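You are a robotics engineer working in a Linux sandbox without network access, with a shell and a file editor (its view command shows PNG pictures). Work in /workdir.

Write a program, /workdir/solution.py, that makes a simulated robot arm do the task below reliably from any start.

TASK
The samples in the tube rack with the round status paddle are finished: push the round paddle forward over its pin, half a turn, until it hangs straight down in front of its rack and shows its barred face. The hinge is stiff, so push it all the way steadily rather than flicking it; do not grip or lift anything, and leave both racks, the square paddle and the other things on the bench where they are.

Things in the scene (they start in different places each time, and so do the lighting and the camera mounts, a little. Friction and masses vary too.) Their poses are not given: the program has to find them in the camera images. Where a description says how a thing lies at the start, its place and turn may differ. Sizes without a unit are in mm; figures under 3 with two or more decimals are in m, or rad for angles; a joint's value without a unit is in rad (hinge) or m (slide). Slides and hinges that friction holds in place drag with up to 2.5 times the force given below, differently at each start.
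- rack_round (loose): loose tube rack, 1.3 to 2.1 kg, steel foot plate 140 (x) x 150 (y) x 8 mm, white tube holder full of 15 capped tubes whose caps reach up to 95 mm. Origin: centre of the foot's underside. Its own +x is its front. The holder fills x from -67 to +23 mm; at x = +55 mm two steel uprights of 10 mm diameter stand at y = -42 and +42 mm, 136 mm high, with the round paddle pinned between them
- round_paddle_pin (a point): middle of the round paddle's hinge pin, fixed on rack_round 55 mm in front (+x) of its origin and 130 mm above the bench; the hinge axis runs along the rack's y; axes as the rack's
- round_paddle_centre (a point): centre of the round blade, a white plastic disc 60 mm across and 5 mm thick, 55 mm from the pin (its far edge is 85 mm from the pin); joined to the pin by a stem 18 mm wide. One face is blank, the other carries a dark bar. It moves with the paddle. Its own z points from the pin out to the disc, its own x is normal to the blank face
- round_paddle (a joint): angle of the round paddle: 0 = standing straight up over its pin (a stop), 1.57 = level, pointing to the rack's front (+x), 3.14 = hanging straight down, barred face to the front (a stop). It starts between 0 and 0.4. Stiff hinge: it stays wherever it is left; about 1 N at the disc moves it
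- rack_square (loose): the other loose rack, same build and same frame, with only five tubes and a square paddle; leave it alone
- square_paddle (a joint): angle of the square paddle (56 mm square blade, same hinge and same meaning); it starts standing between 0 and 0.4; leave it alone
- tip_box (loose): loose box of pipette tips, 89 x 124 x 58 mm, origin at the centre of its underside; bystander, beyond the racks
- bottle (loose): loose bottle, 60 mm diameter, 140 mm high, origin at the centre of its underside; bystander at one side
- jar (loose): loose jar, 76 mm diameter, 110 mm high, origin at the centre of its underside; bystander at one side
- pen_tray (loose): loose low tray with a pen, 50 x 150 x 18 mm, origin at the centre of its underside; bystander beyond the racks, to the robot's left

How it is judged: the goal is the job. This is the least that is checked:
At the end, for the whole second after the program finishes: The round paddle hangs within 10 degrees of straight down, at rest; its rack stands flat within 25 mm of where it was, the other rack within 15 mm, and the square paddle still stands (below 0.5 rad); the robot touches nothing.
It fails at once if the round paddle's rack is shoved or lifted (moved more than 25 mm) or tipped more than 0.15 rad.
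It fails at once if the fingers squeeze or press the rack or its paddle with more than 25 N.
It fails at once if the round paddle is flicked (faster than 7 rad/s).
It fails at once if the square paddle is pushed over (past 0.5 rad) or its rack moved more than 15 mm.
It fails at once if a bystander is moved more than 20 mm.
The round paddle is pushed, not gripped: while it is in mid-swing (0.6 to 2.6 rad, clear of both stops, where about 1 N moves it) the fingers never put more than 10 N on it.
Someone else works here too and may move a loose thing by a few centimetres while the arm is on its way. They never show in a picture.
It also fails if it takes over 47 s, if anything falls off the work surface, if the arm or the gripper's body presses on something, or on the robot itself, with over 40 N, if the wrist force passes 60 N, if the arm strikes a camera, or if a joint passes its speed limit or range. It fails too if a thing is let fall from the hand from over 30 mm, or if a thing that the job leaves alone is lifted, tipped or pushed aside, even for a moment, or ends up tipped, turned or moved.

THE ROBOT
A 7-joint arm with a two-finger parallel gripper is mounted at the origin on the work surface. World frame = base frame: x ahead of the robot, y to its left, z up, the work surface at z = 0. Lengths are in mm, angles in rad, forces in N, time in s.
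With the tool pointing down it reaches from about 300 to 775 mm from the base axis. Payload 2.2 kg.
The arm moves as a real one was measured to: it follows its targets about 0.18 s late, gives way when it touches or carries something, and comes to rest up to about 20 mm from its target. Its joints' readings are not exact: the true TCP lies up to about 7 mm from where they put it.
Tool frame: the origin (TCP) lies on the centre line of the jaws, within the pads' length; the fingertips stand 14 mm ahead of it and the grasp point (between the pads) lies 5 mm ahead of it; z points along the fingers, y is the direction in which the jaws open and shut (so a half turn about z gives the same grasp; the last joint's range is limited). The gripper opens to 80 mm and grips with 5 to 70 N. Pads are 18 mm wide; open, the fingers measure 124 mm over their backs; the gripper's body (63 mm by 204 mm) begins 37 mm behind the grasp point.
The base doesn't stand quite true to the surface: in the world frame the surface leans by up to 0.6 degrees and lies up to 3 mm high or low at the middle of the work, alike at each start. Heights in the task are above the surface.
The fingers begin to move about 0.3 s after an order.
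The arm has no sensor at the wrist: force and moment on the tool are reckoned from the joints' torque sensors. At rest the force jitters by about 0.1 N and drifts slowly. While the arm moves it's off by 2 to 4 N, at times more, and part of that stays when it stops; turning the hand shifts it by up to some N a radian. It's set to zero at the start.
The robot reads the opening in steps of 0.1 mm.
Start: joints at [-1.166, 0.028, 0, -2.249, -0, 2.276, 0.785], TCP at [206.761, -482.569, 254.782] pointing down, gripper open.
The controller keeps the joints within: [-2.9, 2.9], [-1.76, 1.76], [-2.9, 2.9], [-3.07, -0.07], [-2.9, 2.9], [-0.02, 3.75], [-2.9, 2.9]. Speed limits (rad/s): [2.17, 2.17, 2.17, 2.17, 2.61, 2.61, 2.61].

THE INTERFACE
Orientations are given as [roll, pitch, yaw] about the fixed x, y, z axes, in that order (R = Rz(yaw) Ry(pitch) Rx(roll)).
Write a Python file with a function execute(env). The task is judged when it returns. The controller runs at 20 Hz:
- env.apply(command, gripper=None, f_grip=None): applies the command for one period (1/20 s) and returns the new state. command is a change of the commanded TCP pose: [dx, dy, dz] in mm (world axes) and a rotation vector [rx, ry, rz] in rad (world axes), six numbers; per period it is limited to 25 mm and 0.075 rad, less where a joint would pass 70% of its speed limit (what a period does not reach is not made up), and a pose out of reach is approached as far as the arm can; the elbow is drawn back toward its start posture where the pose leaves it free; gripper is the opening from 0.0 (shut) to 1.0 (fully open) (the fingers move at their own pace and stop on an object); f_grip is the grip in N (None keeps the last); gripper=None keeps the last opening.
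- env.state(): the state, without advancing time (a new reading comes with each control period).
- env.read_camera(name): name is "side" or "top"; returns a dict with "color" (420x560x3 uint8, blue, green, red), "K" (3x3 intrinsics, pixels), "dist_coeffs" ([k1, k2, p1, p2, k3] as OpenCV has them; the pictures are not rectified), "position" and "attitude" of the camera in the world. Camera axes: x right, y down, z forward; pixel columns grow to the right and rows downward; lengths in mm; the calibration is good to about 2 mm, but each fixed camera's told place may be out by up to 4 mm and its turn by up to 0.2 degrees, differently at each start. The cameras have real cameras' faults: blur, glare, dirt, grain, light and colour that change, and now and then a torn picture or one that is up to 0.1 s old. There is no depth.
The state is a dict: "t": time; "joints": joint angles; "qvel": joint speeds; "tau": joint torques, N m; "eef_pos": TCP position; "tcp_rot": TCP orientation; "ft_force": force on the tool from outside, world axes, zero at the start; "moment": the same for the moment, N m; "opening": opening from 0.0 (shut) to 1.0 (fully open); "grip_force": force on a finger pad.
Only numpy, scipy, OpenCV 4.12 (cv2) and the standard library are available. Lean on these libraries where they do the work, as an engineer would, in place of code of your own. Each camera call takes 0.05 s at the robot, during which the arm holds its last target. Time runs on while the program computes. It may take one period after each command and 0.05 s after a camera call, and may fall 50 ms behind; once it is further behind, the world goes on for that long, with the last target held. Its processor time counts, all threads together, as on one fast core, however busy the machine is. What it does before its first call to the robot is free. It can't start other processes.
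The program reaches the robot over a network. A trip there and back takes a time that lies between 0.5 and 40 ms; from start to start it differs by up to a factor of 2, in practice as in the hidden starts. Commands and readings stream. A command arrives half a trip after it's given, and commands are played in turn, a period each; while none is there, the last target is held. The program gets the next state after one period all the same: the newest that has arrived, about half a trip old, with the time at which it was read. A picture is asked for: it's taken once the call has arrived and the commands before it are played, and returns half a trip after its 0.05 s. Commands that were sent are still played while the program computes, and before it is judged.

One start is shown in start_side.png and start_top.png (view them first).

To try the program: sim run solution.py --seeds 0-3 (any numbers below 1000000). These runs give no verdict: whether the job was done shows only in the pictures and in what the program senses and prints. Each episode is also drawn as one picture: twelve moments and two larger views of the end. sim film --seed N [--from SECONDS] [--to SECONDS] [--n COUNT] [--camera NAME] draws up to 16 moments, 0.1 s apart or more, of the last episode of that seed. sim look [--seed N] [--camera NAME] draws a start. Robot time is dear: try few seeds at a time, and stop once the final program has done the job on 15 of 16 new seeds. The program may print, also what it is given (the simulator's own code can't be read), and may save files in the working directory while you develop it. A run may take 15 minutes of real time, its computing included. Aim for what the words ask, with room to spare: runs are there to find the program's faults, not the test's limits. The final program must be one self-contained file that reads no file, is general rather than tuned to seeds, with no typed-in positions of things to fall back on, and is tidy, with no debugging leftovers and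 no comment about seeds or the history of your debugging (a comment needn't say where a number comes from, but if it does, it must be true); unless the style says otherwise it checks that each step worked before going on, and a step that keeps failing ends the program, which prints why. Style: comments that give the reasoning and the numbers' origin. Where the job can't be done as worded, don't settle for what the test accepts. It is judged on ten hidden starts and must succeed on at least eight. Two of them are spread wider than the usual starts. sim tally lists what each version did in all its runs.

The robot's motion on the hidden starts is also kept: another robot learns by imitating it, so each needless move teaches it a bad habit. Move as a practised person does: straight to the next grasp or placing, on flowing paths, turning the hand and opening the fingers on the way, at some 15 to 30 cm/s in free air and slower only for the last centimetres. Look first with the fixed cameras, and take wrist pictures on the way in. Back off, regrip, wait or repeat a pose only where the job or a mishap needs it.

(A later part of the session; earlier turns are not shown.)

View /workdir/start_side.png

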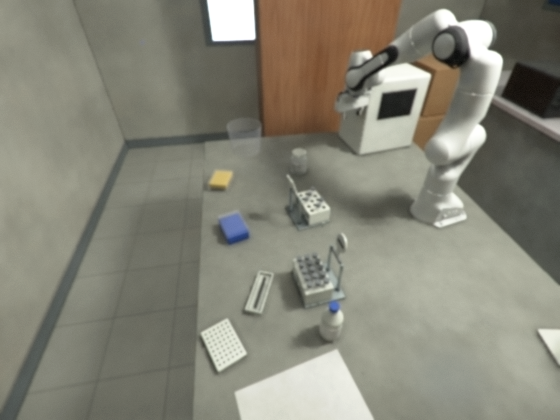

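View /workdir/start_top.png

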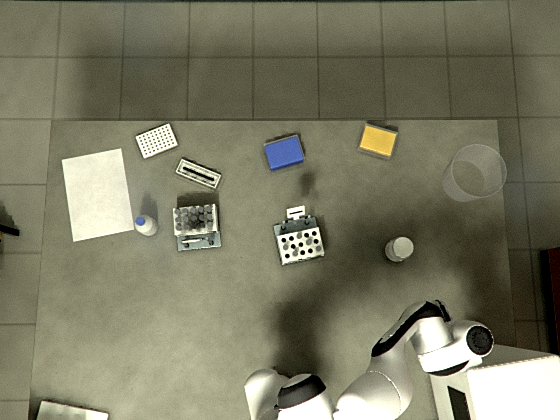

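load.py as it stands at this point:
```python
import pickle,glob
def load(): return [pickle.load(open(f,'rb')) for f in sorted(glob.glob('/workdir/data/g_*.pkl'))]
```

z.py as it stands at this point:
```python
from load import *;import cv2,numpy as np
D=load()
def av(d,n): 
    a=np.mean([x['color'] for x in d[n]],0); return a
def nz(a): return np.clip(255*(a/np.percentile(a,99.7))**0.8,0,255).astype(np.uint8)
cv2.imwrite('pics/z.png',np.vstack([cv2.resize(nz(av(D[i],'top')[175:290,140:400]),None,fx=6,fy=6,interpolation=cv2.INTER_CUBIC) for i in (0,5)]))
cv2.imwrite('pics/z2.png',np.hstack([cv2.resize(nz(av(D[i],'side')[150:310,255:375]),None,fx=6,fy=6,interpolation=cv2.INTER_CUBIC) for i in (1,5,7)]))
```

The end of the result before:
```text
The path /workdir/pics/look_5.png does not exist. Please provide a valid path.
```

```bash
cd /workdir; cat > r.py <<'E'
from load import *;import cv2,numpy as np
from scipy.spatial.transform import Rotation as Rot
D=load()
def rect(d,z):
    c=d['top'][0]; im=np.mean([x['color'] for x in d['top']],0)
    R=Rot.from_euler('xyz',c['attitude']).as_matrix()
    X,Y=np.meshgrid(np.arange(850,300,-2.),np.arange(600,-600,-2.),indexing='ij')
    P=(np.stack([X,Y,0*X+z],-1)-c['position'])@R
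    u=P[...,:2]/P[...,2:]; u=u*(1+c['dist_coeffs'][0]*(u**2).sum(-1,keepdims=True))
    u=u*c['K'][0,0]+c['K'][:2,2]
    a=cv2.remap(im.astype(np.float32),u[...,0].astype(np.float32),u[...,1].astype(np.float32),cv2.INTER_CUBIC)
    return np.clip(255*(np.maximum(a,0)/np.percentile(a,99.7))**0.8,0,255).astype(np.uint8)
ims=[rect(d,60) for d in D]+[0*rect(D[0],60)]
for i,m in enumerate(ims): cv2.putText(m,str(i),(5,260),0,1,(0,0,255),2)
cv2.imwrite('pics/z.png',np.vstack([np.hstack(ims[i*3:i*3+3]) for i in range(7)]))
# FK check
def fk(q):
    a=[0,0,0,82.5,-82.5,0,88];d=[333,0,316,0,384,0,0];al=np.array([0,-1,1,1,-1,1,1])*np.pi/2
    T=np.eye(4)
    for i in range(7):
        c,s,ca,sa=np.cos(q[i]),np.sin(q[i]),np.cos(al[i]),np.sin(al[i])
        T=T@np.array([[c,-s,0,a[i]],[s*ca,c*ca,-sa,-sa*d[i]],[s*sa,c*sa,ca,ca*d[i]],[0,0,0,1]])
    return T
s=D[0]['s'];T=fk(s['joints']);print(T[:3,:3].T@(s['eef_pos']-T[:3,3]),T[:3,:3].T@Rot.from_euler('xyz',s['tcp_rot']).as_matrix())
E
python3 r.py
```

View /workdir/pics/z.png

```text
[-3.69752919e-13 -3.97848962e-13  2.05600000e+02] [[ 7.07107599e-01  7.07105963e-01 -1.43056346e-15]
 [-7.07105963e-01  7.07107599e-01 -1.37993312e-15]
 [ 5.34938100e-17  2.06044306e-15  1.00000000e+00]]
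```

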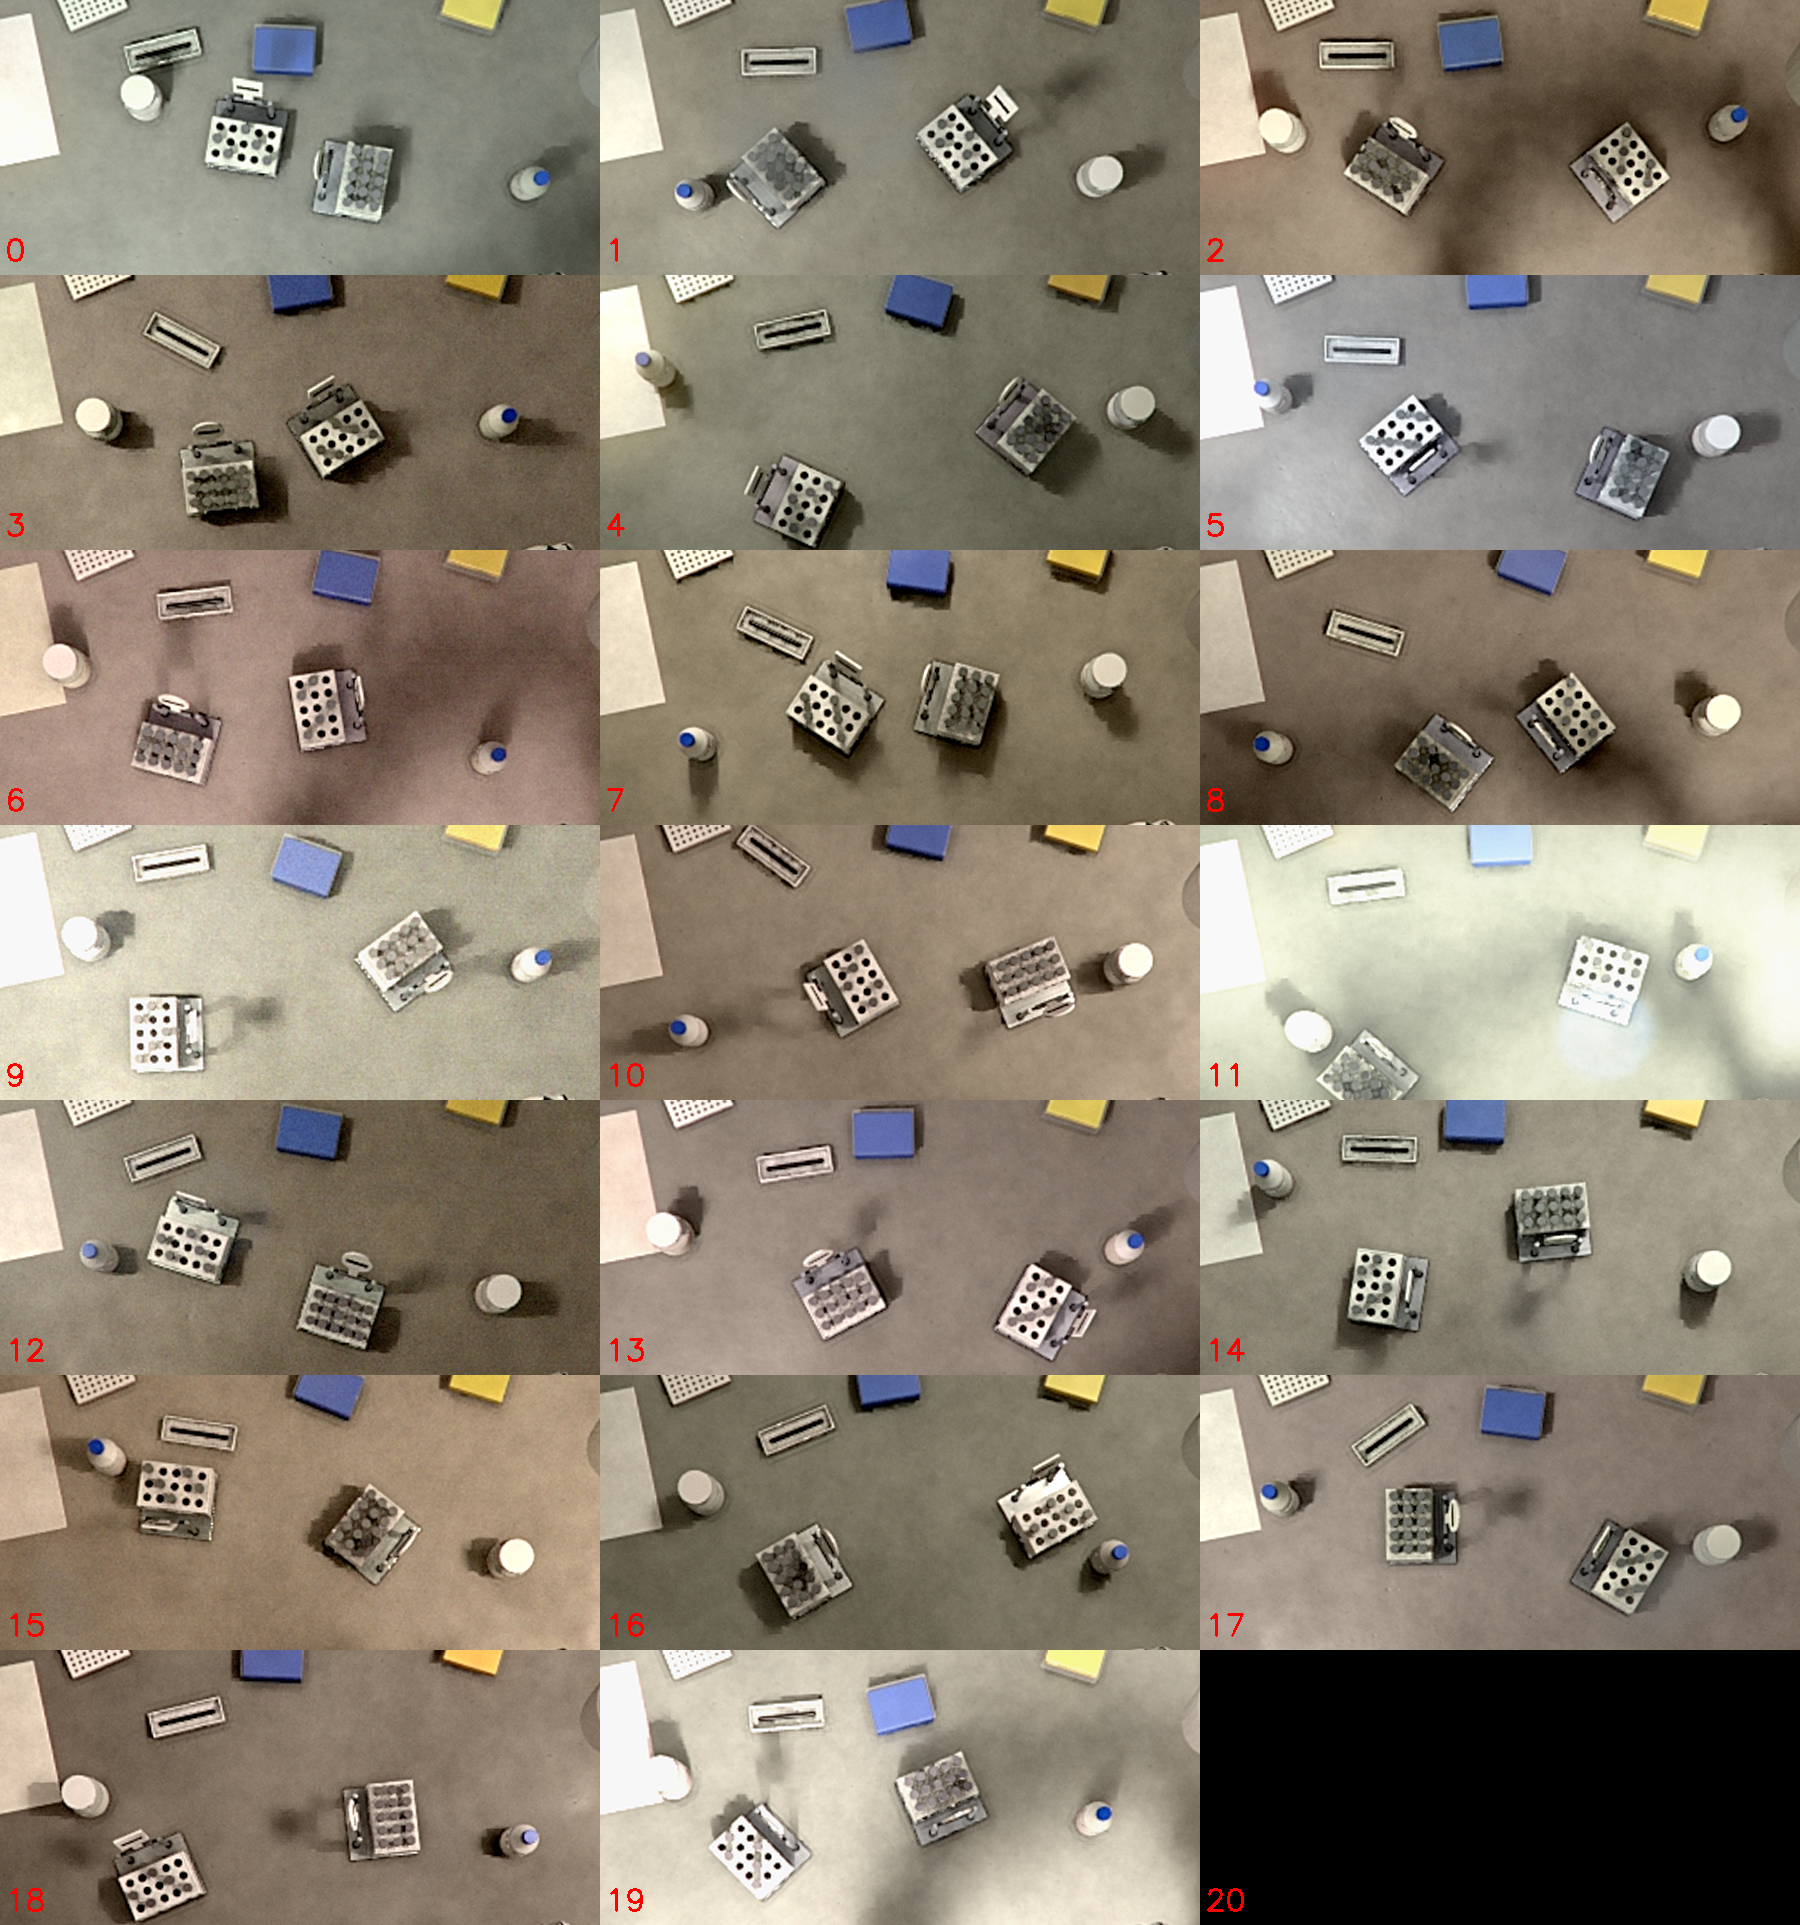

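```bash
cd /workdir; cat > vis.py <<'E'
import numpy as np, cv2
from scipy.spatial.transform import Rotation as Rot
cv2.setNumThreads(1)
G=dict(hz=60.,hy=70.,px=28.,py=26.5,cap=9.5,tube=7.5,hole=7.5,deck=8.,pin=3.,collar=9.,capz=85.,bt=0.7,bs=1.2)
BENCH,FOOT,DECK,WALL,FACE,GAP,CAP,TUBE,HOLE,POST,BLADE,BAR=range(12)
NC=12
SHADE=np.array([.4,.35,.9,.65,.65,.35,.36,.4,.05,.2,.9,.15],np.float32)
ANG=np.linspace(0,2*np.pi,12,endpoint=False)
RING=np.c_[np.cos(ANG),np.sin(ANG),0*ANG]
def box(x0,x1,y0,y1,z0,z1): return np.array([(x,y,z) for x in (x0,x1) for y in (y0,y1) for z in (z0,z1)],float)
def cyl(x,y,r,z0,z1): return np.vstack([RING*r+(x,y,z0),RING*r+(x,y,z1)])
def rz(a): c,s=np.cos(a),np.sin(a); return np.array([[c,-s,0],[s,c,0],[0,0,1]])
def ry(a): c,s=np.cos(a),np.sin(a); return np.array([[c,0,s],[0,1,0],[-s,0,c]])
PIN=np.array([55.,0,130])
class View:
    def __init__(s,shots):
        c=shots[0]; s.K=c['K']; s.pos=np.array(c['position']); s.R=Rot.from_euler('xyz',c['attitude']).as_matrix()
        col=np.median([x['color'] for x in shots],0).astype(np.float32) if len(shots)>1 else c['color'].astype(np.float32)
        s.color=cv2.undistort(col,s.K,c['dist_coeffs']); s.grey=s.color.mean(2)
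        s.top=s.R[2,2]<-.9
    def project(s,P):
        c=(P-s.pos)@s.R
        return c[...,:2]/c[...,2:]*s.K[0,0]+s.K[:2,2]
    def on_plane(s,uv,z):
        d=s.R@np.linalg.solve(s.K,[uv[0],uv[1],1]); return s.pos+d*(z-s.pos[2])/d[2]
def rack_parts(kind,angle,eye):
    g=G;hz,hy=g['hz'],g['hy']
    foot=[(FOOT,box(-70,70,-75,75,0,8))]
    fx=23 if eye[0]>0 else -67
    h=[(WALL,box(-67,23,-hy,hy,8,hz))]
    if eye[0]>23 or eye[0]<-67:
        h+=[(FACE,box(fx,fx,-hy,hy,8,hz)),(GAP,box(fx,fx,-hy+4,hy-4,12,hz-g['deck']))]
    h+=[(DECK,box(-67,23,-hy,hy,hz,hz))]
    grid=[(-22+g['px']*i,g['py']*j,kind=='round' or (i-j)%3==1) for i in (-1,0,1) for j in range(-2,3)]
    h+=[(HOLE,cyl(x,y,g['hole'],hz,hz)) for x,y,f in grid if not f]
    h+=[(TUBE,cyl(x,y,g['tube'],hz,g['capz'])) for x,y,f in grid if f]
    h+=[(CAP,cyl(x,y,g['cap'],g['capz'],95)) for x,y,f in grid if f]
    near=42 if eye[1]>0 else -42
    T=ry(angle)
    blade=cyl(-55,0,30,-2.5,2.5)@ry(np.pi/2).T if kind=='round' else box(-2.5,2.5,-28,28,27,83)
    gan=[(POST,cyl(55,y,g['collar'],8,14)) for y in (-42,42)]+[(POST,cyl(55,-near,5,8,136)),(POST,box(55-g['pin'],55+g['pin'],-42,42,130-g['pin'],130+g['pin'])),
      (BLADE,box(-2.5,2.5,-9,9,0,30)@T.T+PIN),(BLADE,blade@T.T+PIN)]
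    if (eye-PIN)@T[:,0]<0: gan.append((BAR,box(-2.5,-2.5,-20,20,51,59)@T.T+PIN))
    gan.append((POST,cyl(55,near,5,8,136)))
    return foot+(h+gan if eye[0]>35 else gan+h)
SS=4
def labels(v,kind,p,win):
    R=rz(p[2]);o=np.array([p[0],p[1],0])
    parts=rack_parts(kind,p[3],(v.pos-o)@R)
    uv=v.project(np.vstack([q for _,q in parts])@R.T+o)
    uv=np.int32(((uv-win[:2]+.5)*SS-.5)*16+.5)
    lab=np.zeros((win[3]*SS,win[2]*SS),np.uint8);i=0
    for c,q in parts:
        cv2.fillConvexPoly(lab,cv2.convexHull(uv[i:i+len(q)]),int(c),cv2.LINE_8,4);i+=len(q)
    return lab
def band(v,a): 
    return a-cv2.GaussianBlur(a,(0,0),4)
def paint(v,lab,shade):
    lut=np.zeros(256,np.float32);lut[:len(shade)]=shade
    a=cv2.resize(cv2.LUT(lab,lut),None,fx=1/SS,fy=1/SS,interpolation=cv2.INTER_AREA)
    return cv2.GaussianBlur(a,(0,0),G['bt'] if v.top else G['bs'])
def window(v,p,pad=4):
    uv=v.project(np.vstack([box(-70,70,-75,75,0,95),box(55,95,-42,42,130,215)])@rz(p[2]).T+(p[0],p[1],0))
    lo=np.maximum(np.floor(uv.min(0))-pad,0);hi=np.minimum(np.ceil(uv.max(0))+pad,v.grey.shape[::-1])
    return np.r_[lo,hi-lo].astype(int)
def crop(a,w): return a[w[1]:w[1]+w[3],w[0]:w[0]+w[2]]
def pre(v): return cv2.GaussianBlur(v.grey,(0,0),.6) if v.top else v.grey
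def fit(views,kind,p,iters=6,free=(0,1,2,3),dbg=False):
    p=np.array(p,float);step=np.array([1.5,1.5,.025,.05]);out=[]
    wins=[window(v,p) for v in views];ims=[band(v,crop(pre(v),w)) for v,w in zip(views,wins)]
    for it in range(iters+1):
        H=np.zeros((len(free),)*2);g=np.zeros(len(free));sc=[];out=[]
        for v,w,im in zip(views,wins,ims):
            lab=labels(v,kind,p,w)
            B=np.stack([band(v,paint(v,lab,np.eye(NC)[c])).ravel() for c in range(1,NC)],1)
            y=im.ravel()
            m=cv2.dilate(np.uint8(paint(v,lab,np.arange(NC)>0)>.3),np.ones((5,5))).ravel().astype(np.float32)
            prior=SHADE[1:]-SHADE[0];t=B@prior;prior=prior*(t*m@y)/(t*m@t)
            a=prior+np.linalg.solve(B.T*m@B+1.0*np.eye(NC-1),B.T*m@(y-B@prior))
            r=y-B@a;s2=(m*r*r).sum()/m.sum();sc.append(1-(m*r*r).sum()/(m*y*y).sum())
            if dbg: out.append((crop(v.grey,w),paint(v,lab,np.r_[0,a]),r.reshape(im.shape)))
            if it==iters: continue
            wt=m/(s2+r*r*.5)
            J=[]
            for k in free:
                e=np.eye(4)[k]*step
                J.append(band(v,paint(v,labels(v,kind,p+e,w),np.r_[0,a])-paint(v,labels(v,kind,p-e,w),np.r_[0,a])).ravel()/2)
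            J=np.array(J);H+=J*wt@J.T;g+=J*wt@r
        if it<iters: p[list(free)]+=np.clip(1.3*np.linalg.solve(H+.5*np.eye(len(free)),g),-2.5,2.5)*step[list(free)]
    return (p,sc,out) if dbg else (p,sc)
def search(v,kind,centre,reach,yaws):
    g=pre(v); im=band(v,g); im=im/np.sqrt(cv2.GaussianBlur(im*im,(0,0),8)+4)
    best=[]
    for a in yaws:
        p=np.r_[centre,a,.2];w=window(v,p,1)
        t=band(v,paint(v,labels(v,kind,p,w),SHADE))
        x0,y0=max(w[0]-reach,0),max(w[1]-reach,0)
        m=cv2.matchTemplate(im[y0:w[1]+w[3]+reach,x0:w[0]+w[2]+reach],t,cv2.TM_CCOEFF_NORMED)
        _,s,_,l=cv2.minMaxLoc(m)
        c=v.on_plane(v.project(np.r_[centre,60])+(x0+l[0]-w[0],y0+l[1]-w[1]),60)
        best.append((s,np.r_[c[:2],a,.2]))
    return sorted(best,key=lambda b:-b[0])
E
cat > t1.py <<'E'
from load import *;from vis import *;import time,pickle
D=load();res=[];tiles=[]
for i,d in enumerate(D):
    T,S=View(d['top']),View(d['side']);r={};row=[]
    for kind in ('round','square'):
        t0=time.time()
        c=sorted(sum([search(T,kind,(480,y),55,np.arange(36)*np.pi/18)[:3] for y in (-200,200)],[]),key=lambda b:-b[0])
        p=c[0][1]
        c2=search(T,kind,p[:2],5,p[2]+np.arange(-3,4)*.05);t1=time.time()
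        pt,st=fit([T],kind,c2[0][1]);ps,ss=fit([S],kind,pt);p,sc,o=fit([T,S],kind,pt,dbg=True)
        print(i,kind,np.round([c[0][0],c2[0][0],c[3][0]],2),p.round(2),(pt-ps).round(2),np.round(sc,2),round(t1-t0,2),round(time.time()-t1,2));r[kind]=(p,pt,ps)
        for a,b,e in o:
            row+=[cv2.resize(cv2.normalize(x,None,0,255,32),(200,200),interpolation=cv2.INTER_CUBIC) for x in (a,b)]
    res.append(r);tiles.append(np.hstack(row))
pickle.dump(res,open('res.pkl','wb'))
cv2.imwrite('pics/z.png',np.vstack(tiles[:10]));cv2.imwrite('pics/z2.png',np.vstack(tiles[10:20]))
E
export OMP_NUM_THREADS=1; python3 t1.py
```

View /workdir/pics/z.png

```text
0 round [0.68 0.71 0.3 ] [5.3952e+02 1.1656e+02 2.9700e+00 1.2000e-01] [-0.39 16.8  -0.    0.04] [0.64 0.2 ] 0.11 0.2
0 square [0.67 0.83 0.28] [5.8389e+02 1.0961e+02 6.1100e+00 1.9000e-01] [ 6.300e-01  1.773e+01 -1.000e-02 -5.000e-02] [0.86 0.27] 0.12 0.15
1 round [0.63 0.66 0.32] [ 5.441e+02 -9.789e+01  2.250e+00  1.700e-01] [6.210e+00 1.079e+01 1.000e-02 4.000e-02] [0.67 0.24] 0.11 0.18
1 square [0.67 0.68 0.3 ] [ 5.7234e+02 -1.3231e+02  5.3900e+00  3.6000e-01] [ 5.16  3.79 -0.01  0.07] [0.86 0.55] 0.1 0.17
2 round [0.6  0.6  0.36] [ 5.1122e+02 -2.4294e+02  2.2200e+00  4.7000e-01] [-7.57 -1.77  0.03  0.17] [0.61 0.2 ] 0.12 0.17
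2 square [0.67 0.69 0.31] [ 5.1098e+02 -2.4290e+02  2.2200e+00  4.7000e-01] [-6.66 -2.1   0.02  0.18] [0.81 0.32] 0.11 0.16
3 round [0.59 0.63 0.28] [ 5.0609e+02 -9.5450e+01  3.6900e+00  5.0000e-02] [ 0.83  1.12 -0.01  0.  ] [0.7  0.33] 0.11 0.18
3 square [0.64 0.74 0.26] [ 5.446e+02 -7.322e+01  5.500e-01  1.800e-01] [ 1.81  2.17 -0.01 -0.  ] [0.79 0.64] 0.11 0.16
4 round [0.53 0.62 0.49] [3.9857e+02 2.0819e+02 1.1600e+00 1.8000e-01] [ 3.43  0.06 -0.01  0.04] [0.62 0.45] 0.12 0.18
4 square [0.58 0.7  0.47] [3.9963e+02 2.0922e+02 1.1600e+00 1.7000e-01] [ 3.6   0.06 -0.    0.01] [0.72 0.43] 0.11 0.16
5 round [0.58 0.54 0.32] [5.4660e+02 2.1243e+02 6.9000e-01 1.5000e-01] [-1.61  4.32  0.01 -0.  ] [0.56 0.33] 0.12 0.2
5 square [0.68 0.69 0.29] [5.1429e+02 1.8562e+02 3.8400e+00 1.2000e-01] [-0.9   3.98  0.01 -0.  ] [0.78 0.47] 0.11 0.18
6 round [0.59 0.64 0.38] [ 5.3675e+02 -5.5340e+01  4.8800e+00  4.0000e-02] [0.24 0.81 0.   0.09] [0.68 0.51] 0.12 0.18
6 square [0.67 0.72 0.34] [ 5.3826e+02 -5.5210e+01  4.8800e+00  3.0000e-02] [ 2.76  3.47 -0.    0.12] [0.85 0.54] 0.1 0.16
7 round [0.5  0.56 0.29] [5.0507e+02 1.5652e+02 2.5600e+00 1.6000e-01] [-0.56  3.41 -0.01  0.03] [0.6  0.47] 0.12 0.2
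7 square [0.52 0.63 0.26] [5.4299e+02 1.3377e+02 5.7000e+00 2.0000e-01] [ 1.68 -0.19 -0.02 -0.04] [0.75 0.44] 0.1 0.17
8 round [0.65 0.68 0.29] [ 5.0937e+02 -1.3363e+02  2.2400e+00  1.7000e-01] [6.390e+00 1.134e+01 1.000e-02 7.000e-02] [0.69 0.26] 0.11 0.19
8 square [0.71 0.73 0.3 ] [ 5.0969e+02 -1.3376e+02  2.2400e+00  1.7000e-01] [ 4.53  8.11 -0.    0.06] [0.84 0.34] 0.09 0.16
9 round [0.64 0.59 0.31] [4.328e+02 2.691e+02 4.730e+00 2.200e-01] [ 5.54  3.05 -0.02  0.12] [0.5  0.37] 0.1 0.2
9 square [0.66 0.64 0.33] [4.3509e+02 2.7178e+02 4.7300e+00 2.7000e-01] [ 7.17  5.71 -0.02  0.16] [0.69 0.4 ] 0.09 0.15
10 round [0.66 0.74 0.43] [5.2759e+02 9.7840e+01 2.0900e+00 2.6000e-01] [ 2.85 11.91 -0.04 -0.13] [0.71 0.13] 0.11 0.17
10 square [0.71 0.77 0.42] [5.2899e+02 9.8590e+01 2.0900e+00 2.5000e-01] [-0.92 -2.69  0.01 -0.04] [0.83 0.37] 0.09 0.15
11 round [0.52 0.55 0.31] [ 5.8528e+02 -2.2132e+02  6.0000e+00  1.7000e-01] [  1.18 -10.96  -0.    -0.11] [0.56 0.18] 0.1 0.16
11 square [0.59 0.62 0.26] [ 5.4568e+02 -2.1075e+02  2.8400e+00  2.8000e-01] [-3.82 13.3   0.   -0.23] [0.86 0.19] 0.1 0.14
12 round [0.58 0.59 0.41] [5.3208e+02 2.3002e+02 2.8400e+00 2.3000e-01] [8.92 8.64 0.   0.08] [0.64 0.12] 0.1 0.17
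12 square [0.59 0.63 0.4 ] [5.3464e+02 2.3189e+02 2.8300e+00 2.1000e-01] [-4.42  5.66 -0.01  0.07] [0.7  0.06] 0.09 0.15
13 round [0.65 0.67 0.45] [ 4.4863e+02 -2.4836e+02  1.0700e+00  1.4000e-01] [-3.59 -2.5   0.01 -0.02] [0.69 0.45] 0.1 0.16
13 square [0.68 0.7  0.4 ] [ 4.2830e+02 -2.8863e+02  4.2100e+00  1.1000e-01] [ 1.22 -1.29  0.02  0.14] [0.84 0.72] 0.09 0.15
14 round [0.62 0.61 0.29] [ 4.8078e+02  2.7115e+02  1.4300e+00 -1.2000e-01] [-0.35  7.55 -0.01 -0.26] [0.66 0.18] 0.1 0.17
14 square [0.66 0.66 0.29] [481.66 272.43   1.43   0.49] [ 2.08  3.09 -0.   -0.52] [0.73 0.3 ] 0.09 0.14
15 round [0.64 0.61 0.26] [6.0544e+02 2.5252e+02 3.0300e+00 3.5000e-01] [-1.37  7.35  0.01  0.02] [0.59 0.29] 0.1 0.18
15 square [0.72 0.72 0.25] [605.7  253.9    3.02  -0.  ] [ 8.400e-01  1.022e+01  1.000e-02 -3.000e-01] [0.8  0.24] 0.09 0.15
16 round [0.5  0.48 0.31] [ 5.8648e+02 -3.0033e+02  5.2000e-01  1.5000e-01] [ 2.36  6.31 -0.03 -0.25] [0.6  0.32] 0.11 0.17
16 square [0.54 0.55 0.31] [ 5.8629e+02 -2.9994e+02  5.2000e-01  1.5000e-01] [ 6.05 10.21  0.   -0.15] [0.69 0.44] 0.1 0.15
17 round [0.64 0.69 0.41] [ 4.6922e+02 -2.4056e+02  1.0300e+00  1.5000e-01] [-4.21 14.64  0.    0.1 ] [0.64 0.22] 0.11 0.16
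17 square [0.73 0.78 0.39] [ 4.7049e+02 -2.4275e+02  1.0300e+00  1.6000e-01] [-4.74 12.08 -0.02  0.05] [0.8  0.27] 0.09 0.14
18 round [0.67 0.69 0.48] [3.5914e+02 2.7159e+02 3.5400e+00 1.5000e-01] [-0.63  9.91 -0.02 -0.  ] [0.72 0.14] 0.1 0.19
18 square [0.65 0.81 0.47] [3.9973e+02 2.9016e+02 4.0000e-01 1.7000e-01] [-0.62  4.87  0.   -0.08] [0.87 0.25] 0.1 0.16
19 round [0.46 0.49 0.27] [4.1873e+02 3.1214e+02 2.3500e+00 2.3000e-01] [ 3.61  3.02 -0.01  0.05] [0.49 0.47] 0.11 0.2
19 square [0.54 0.69 0.27] [4.5233e+02 2.8558e+02 5.4800e+00 1.4000e-01] [ 5.49  7.08 -0.02  0.02] [0.76 0.34] 0.1 0.17
[ WARN:0@12.574] global loadsave.cpp:1063 imwrite_ Unsupported depth image for selected encoder is fallbacked to CV_8U.
```

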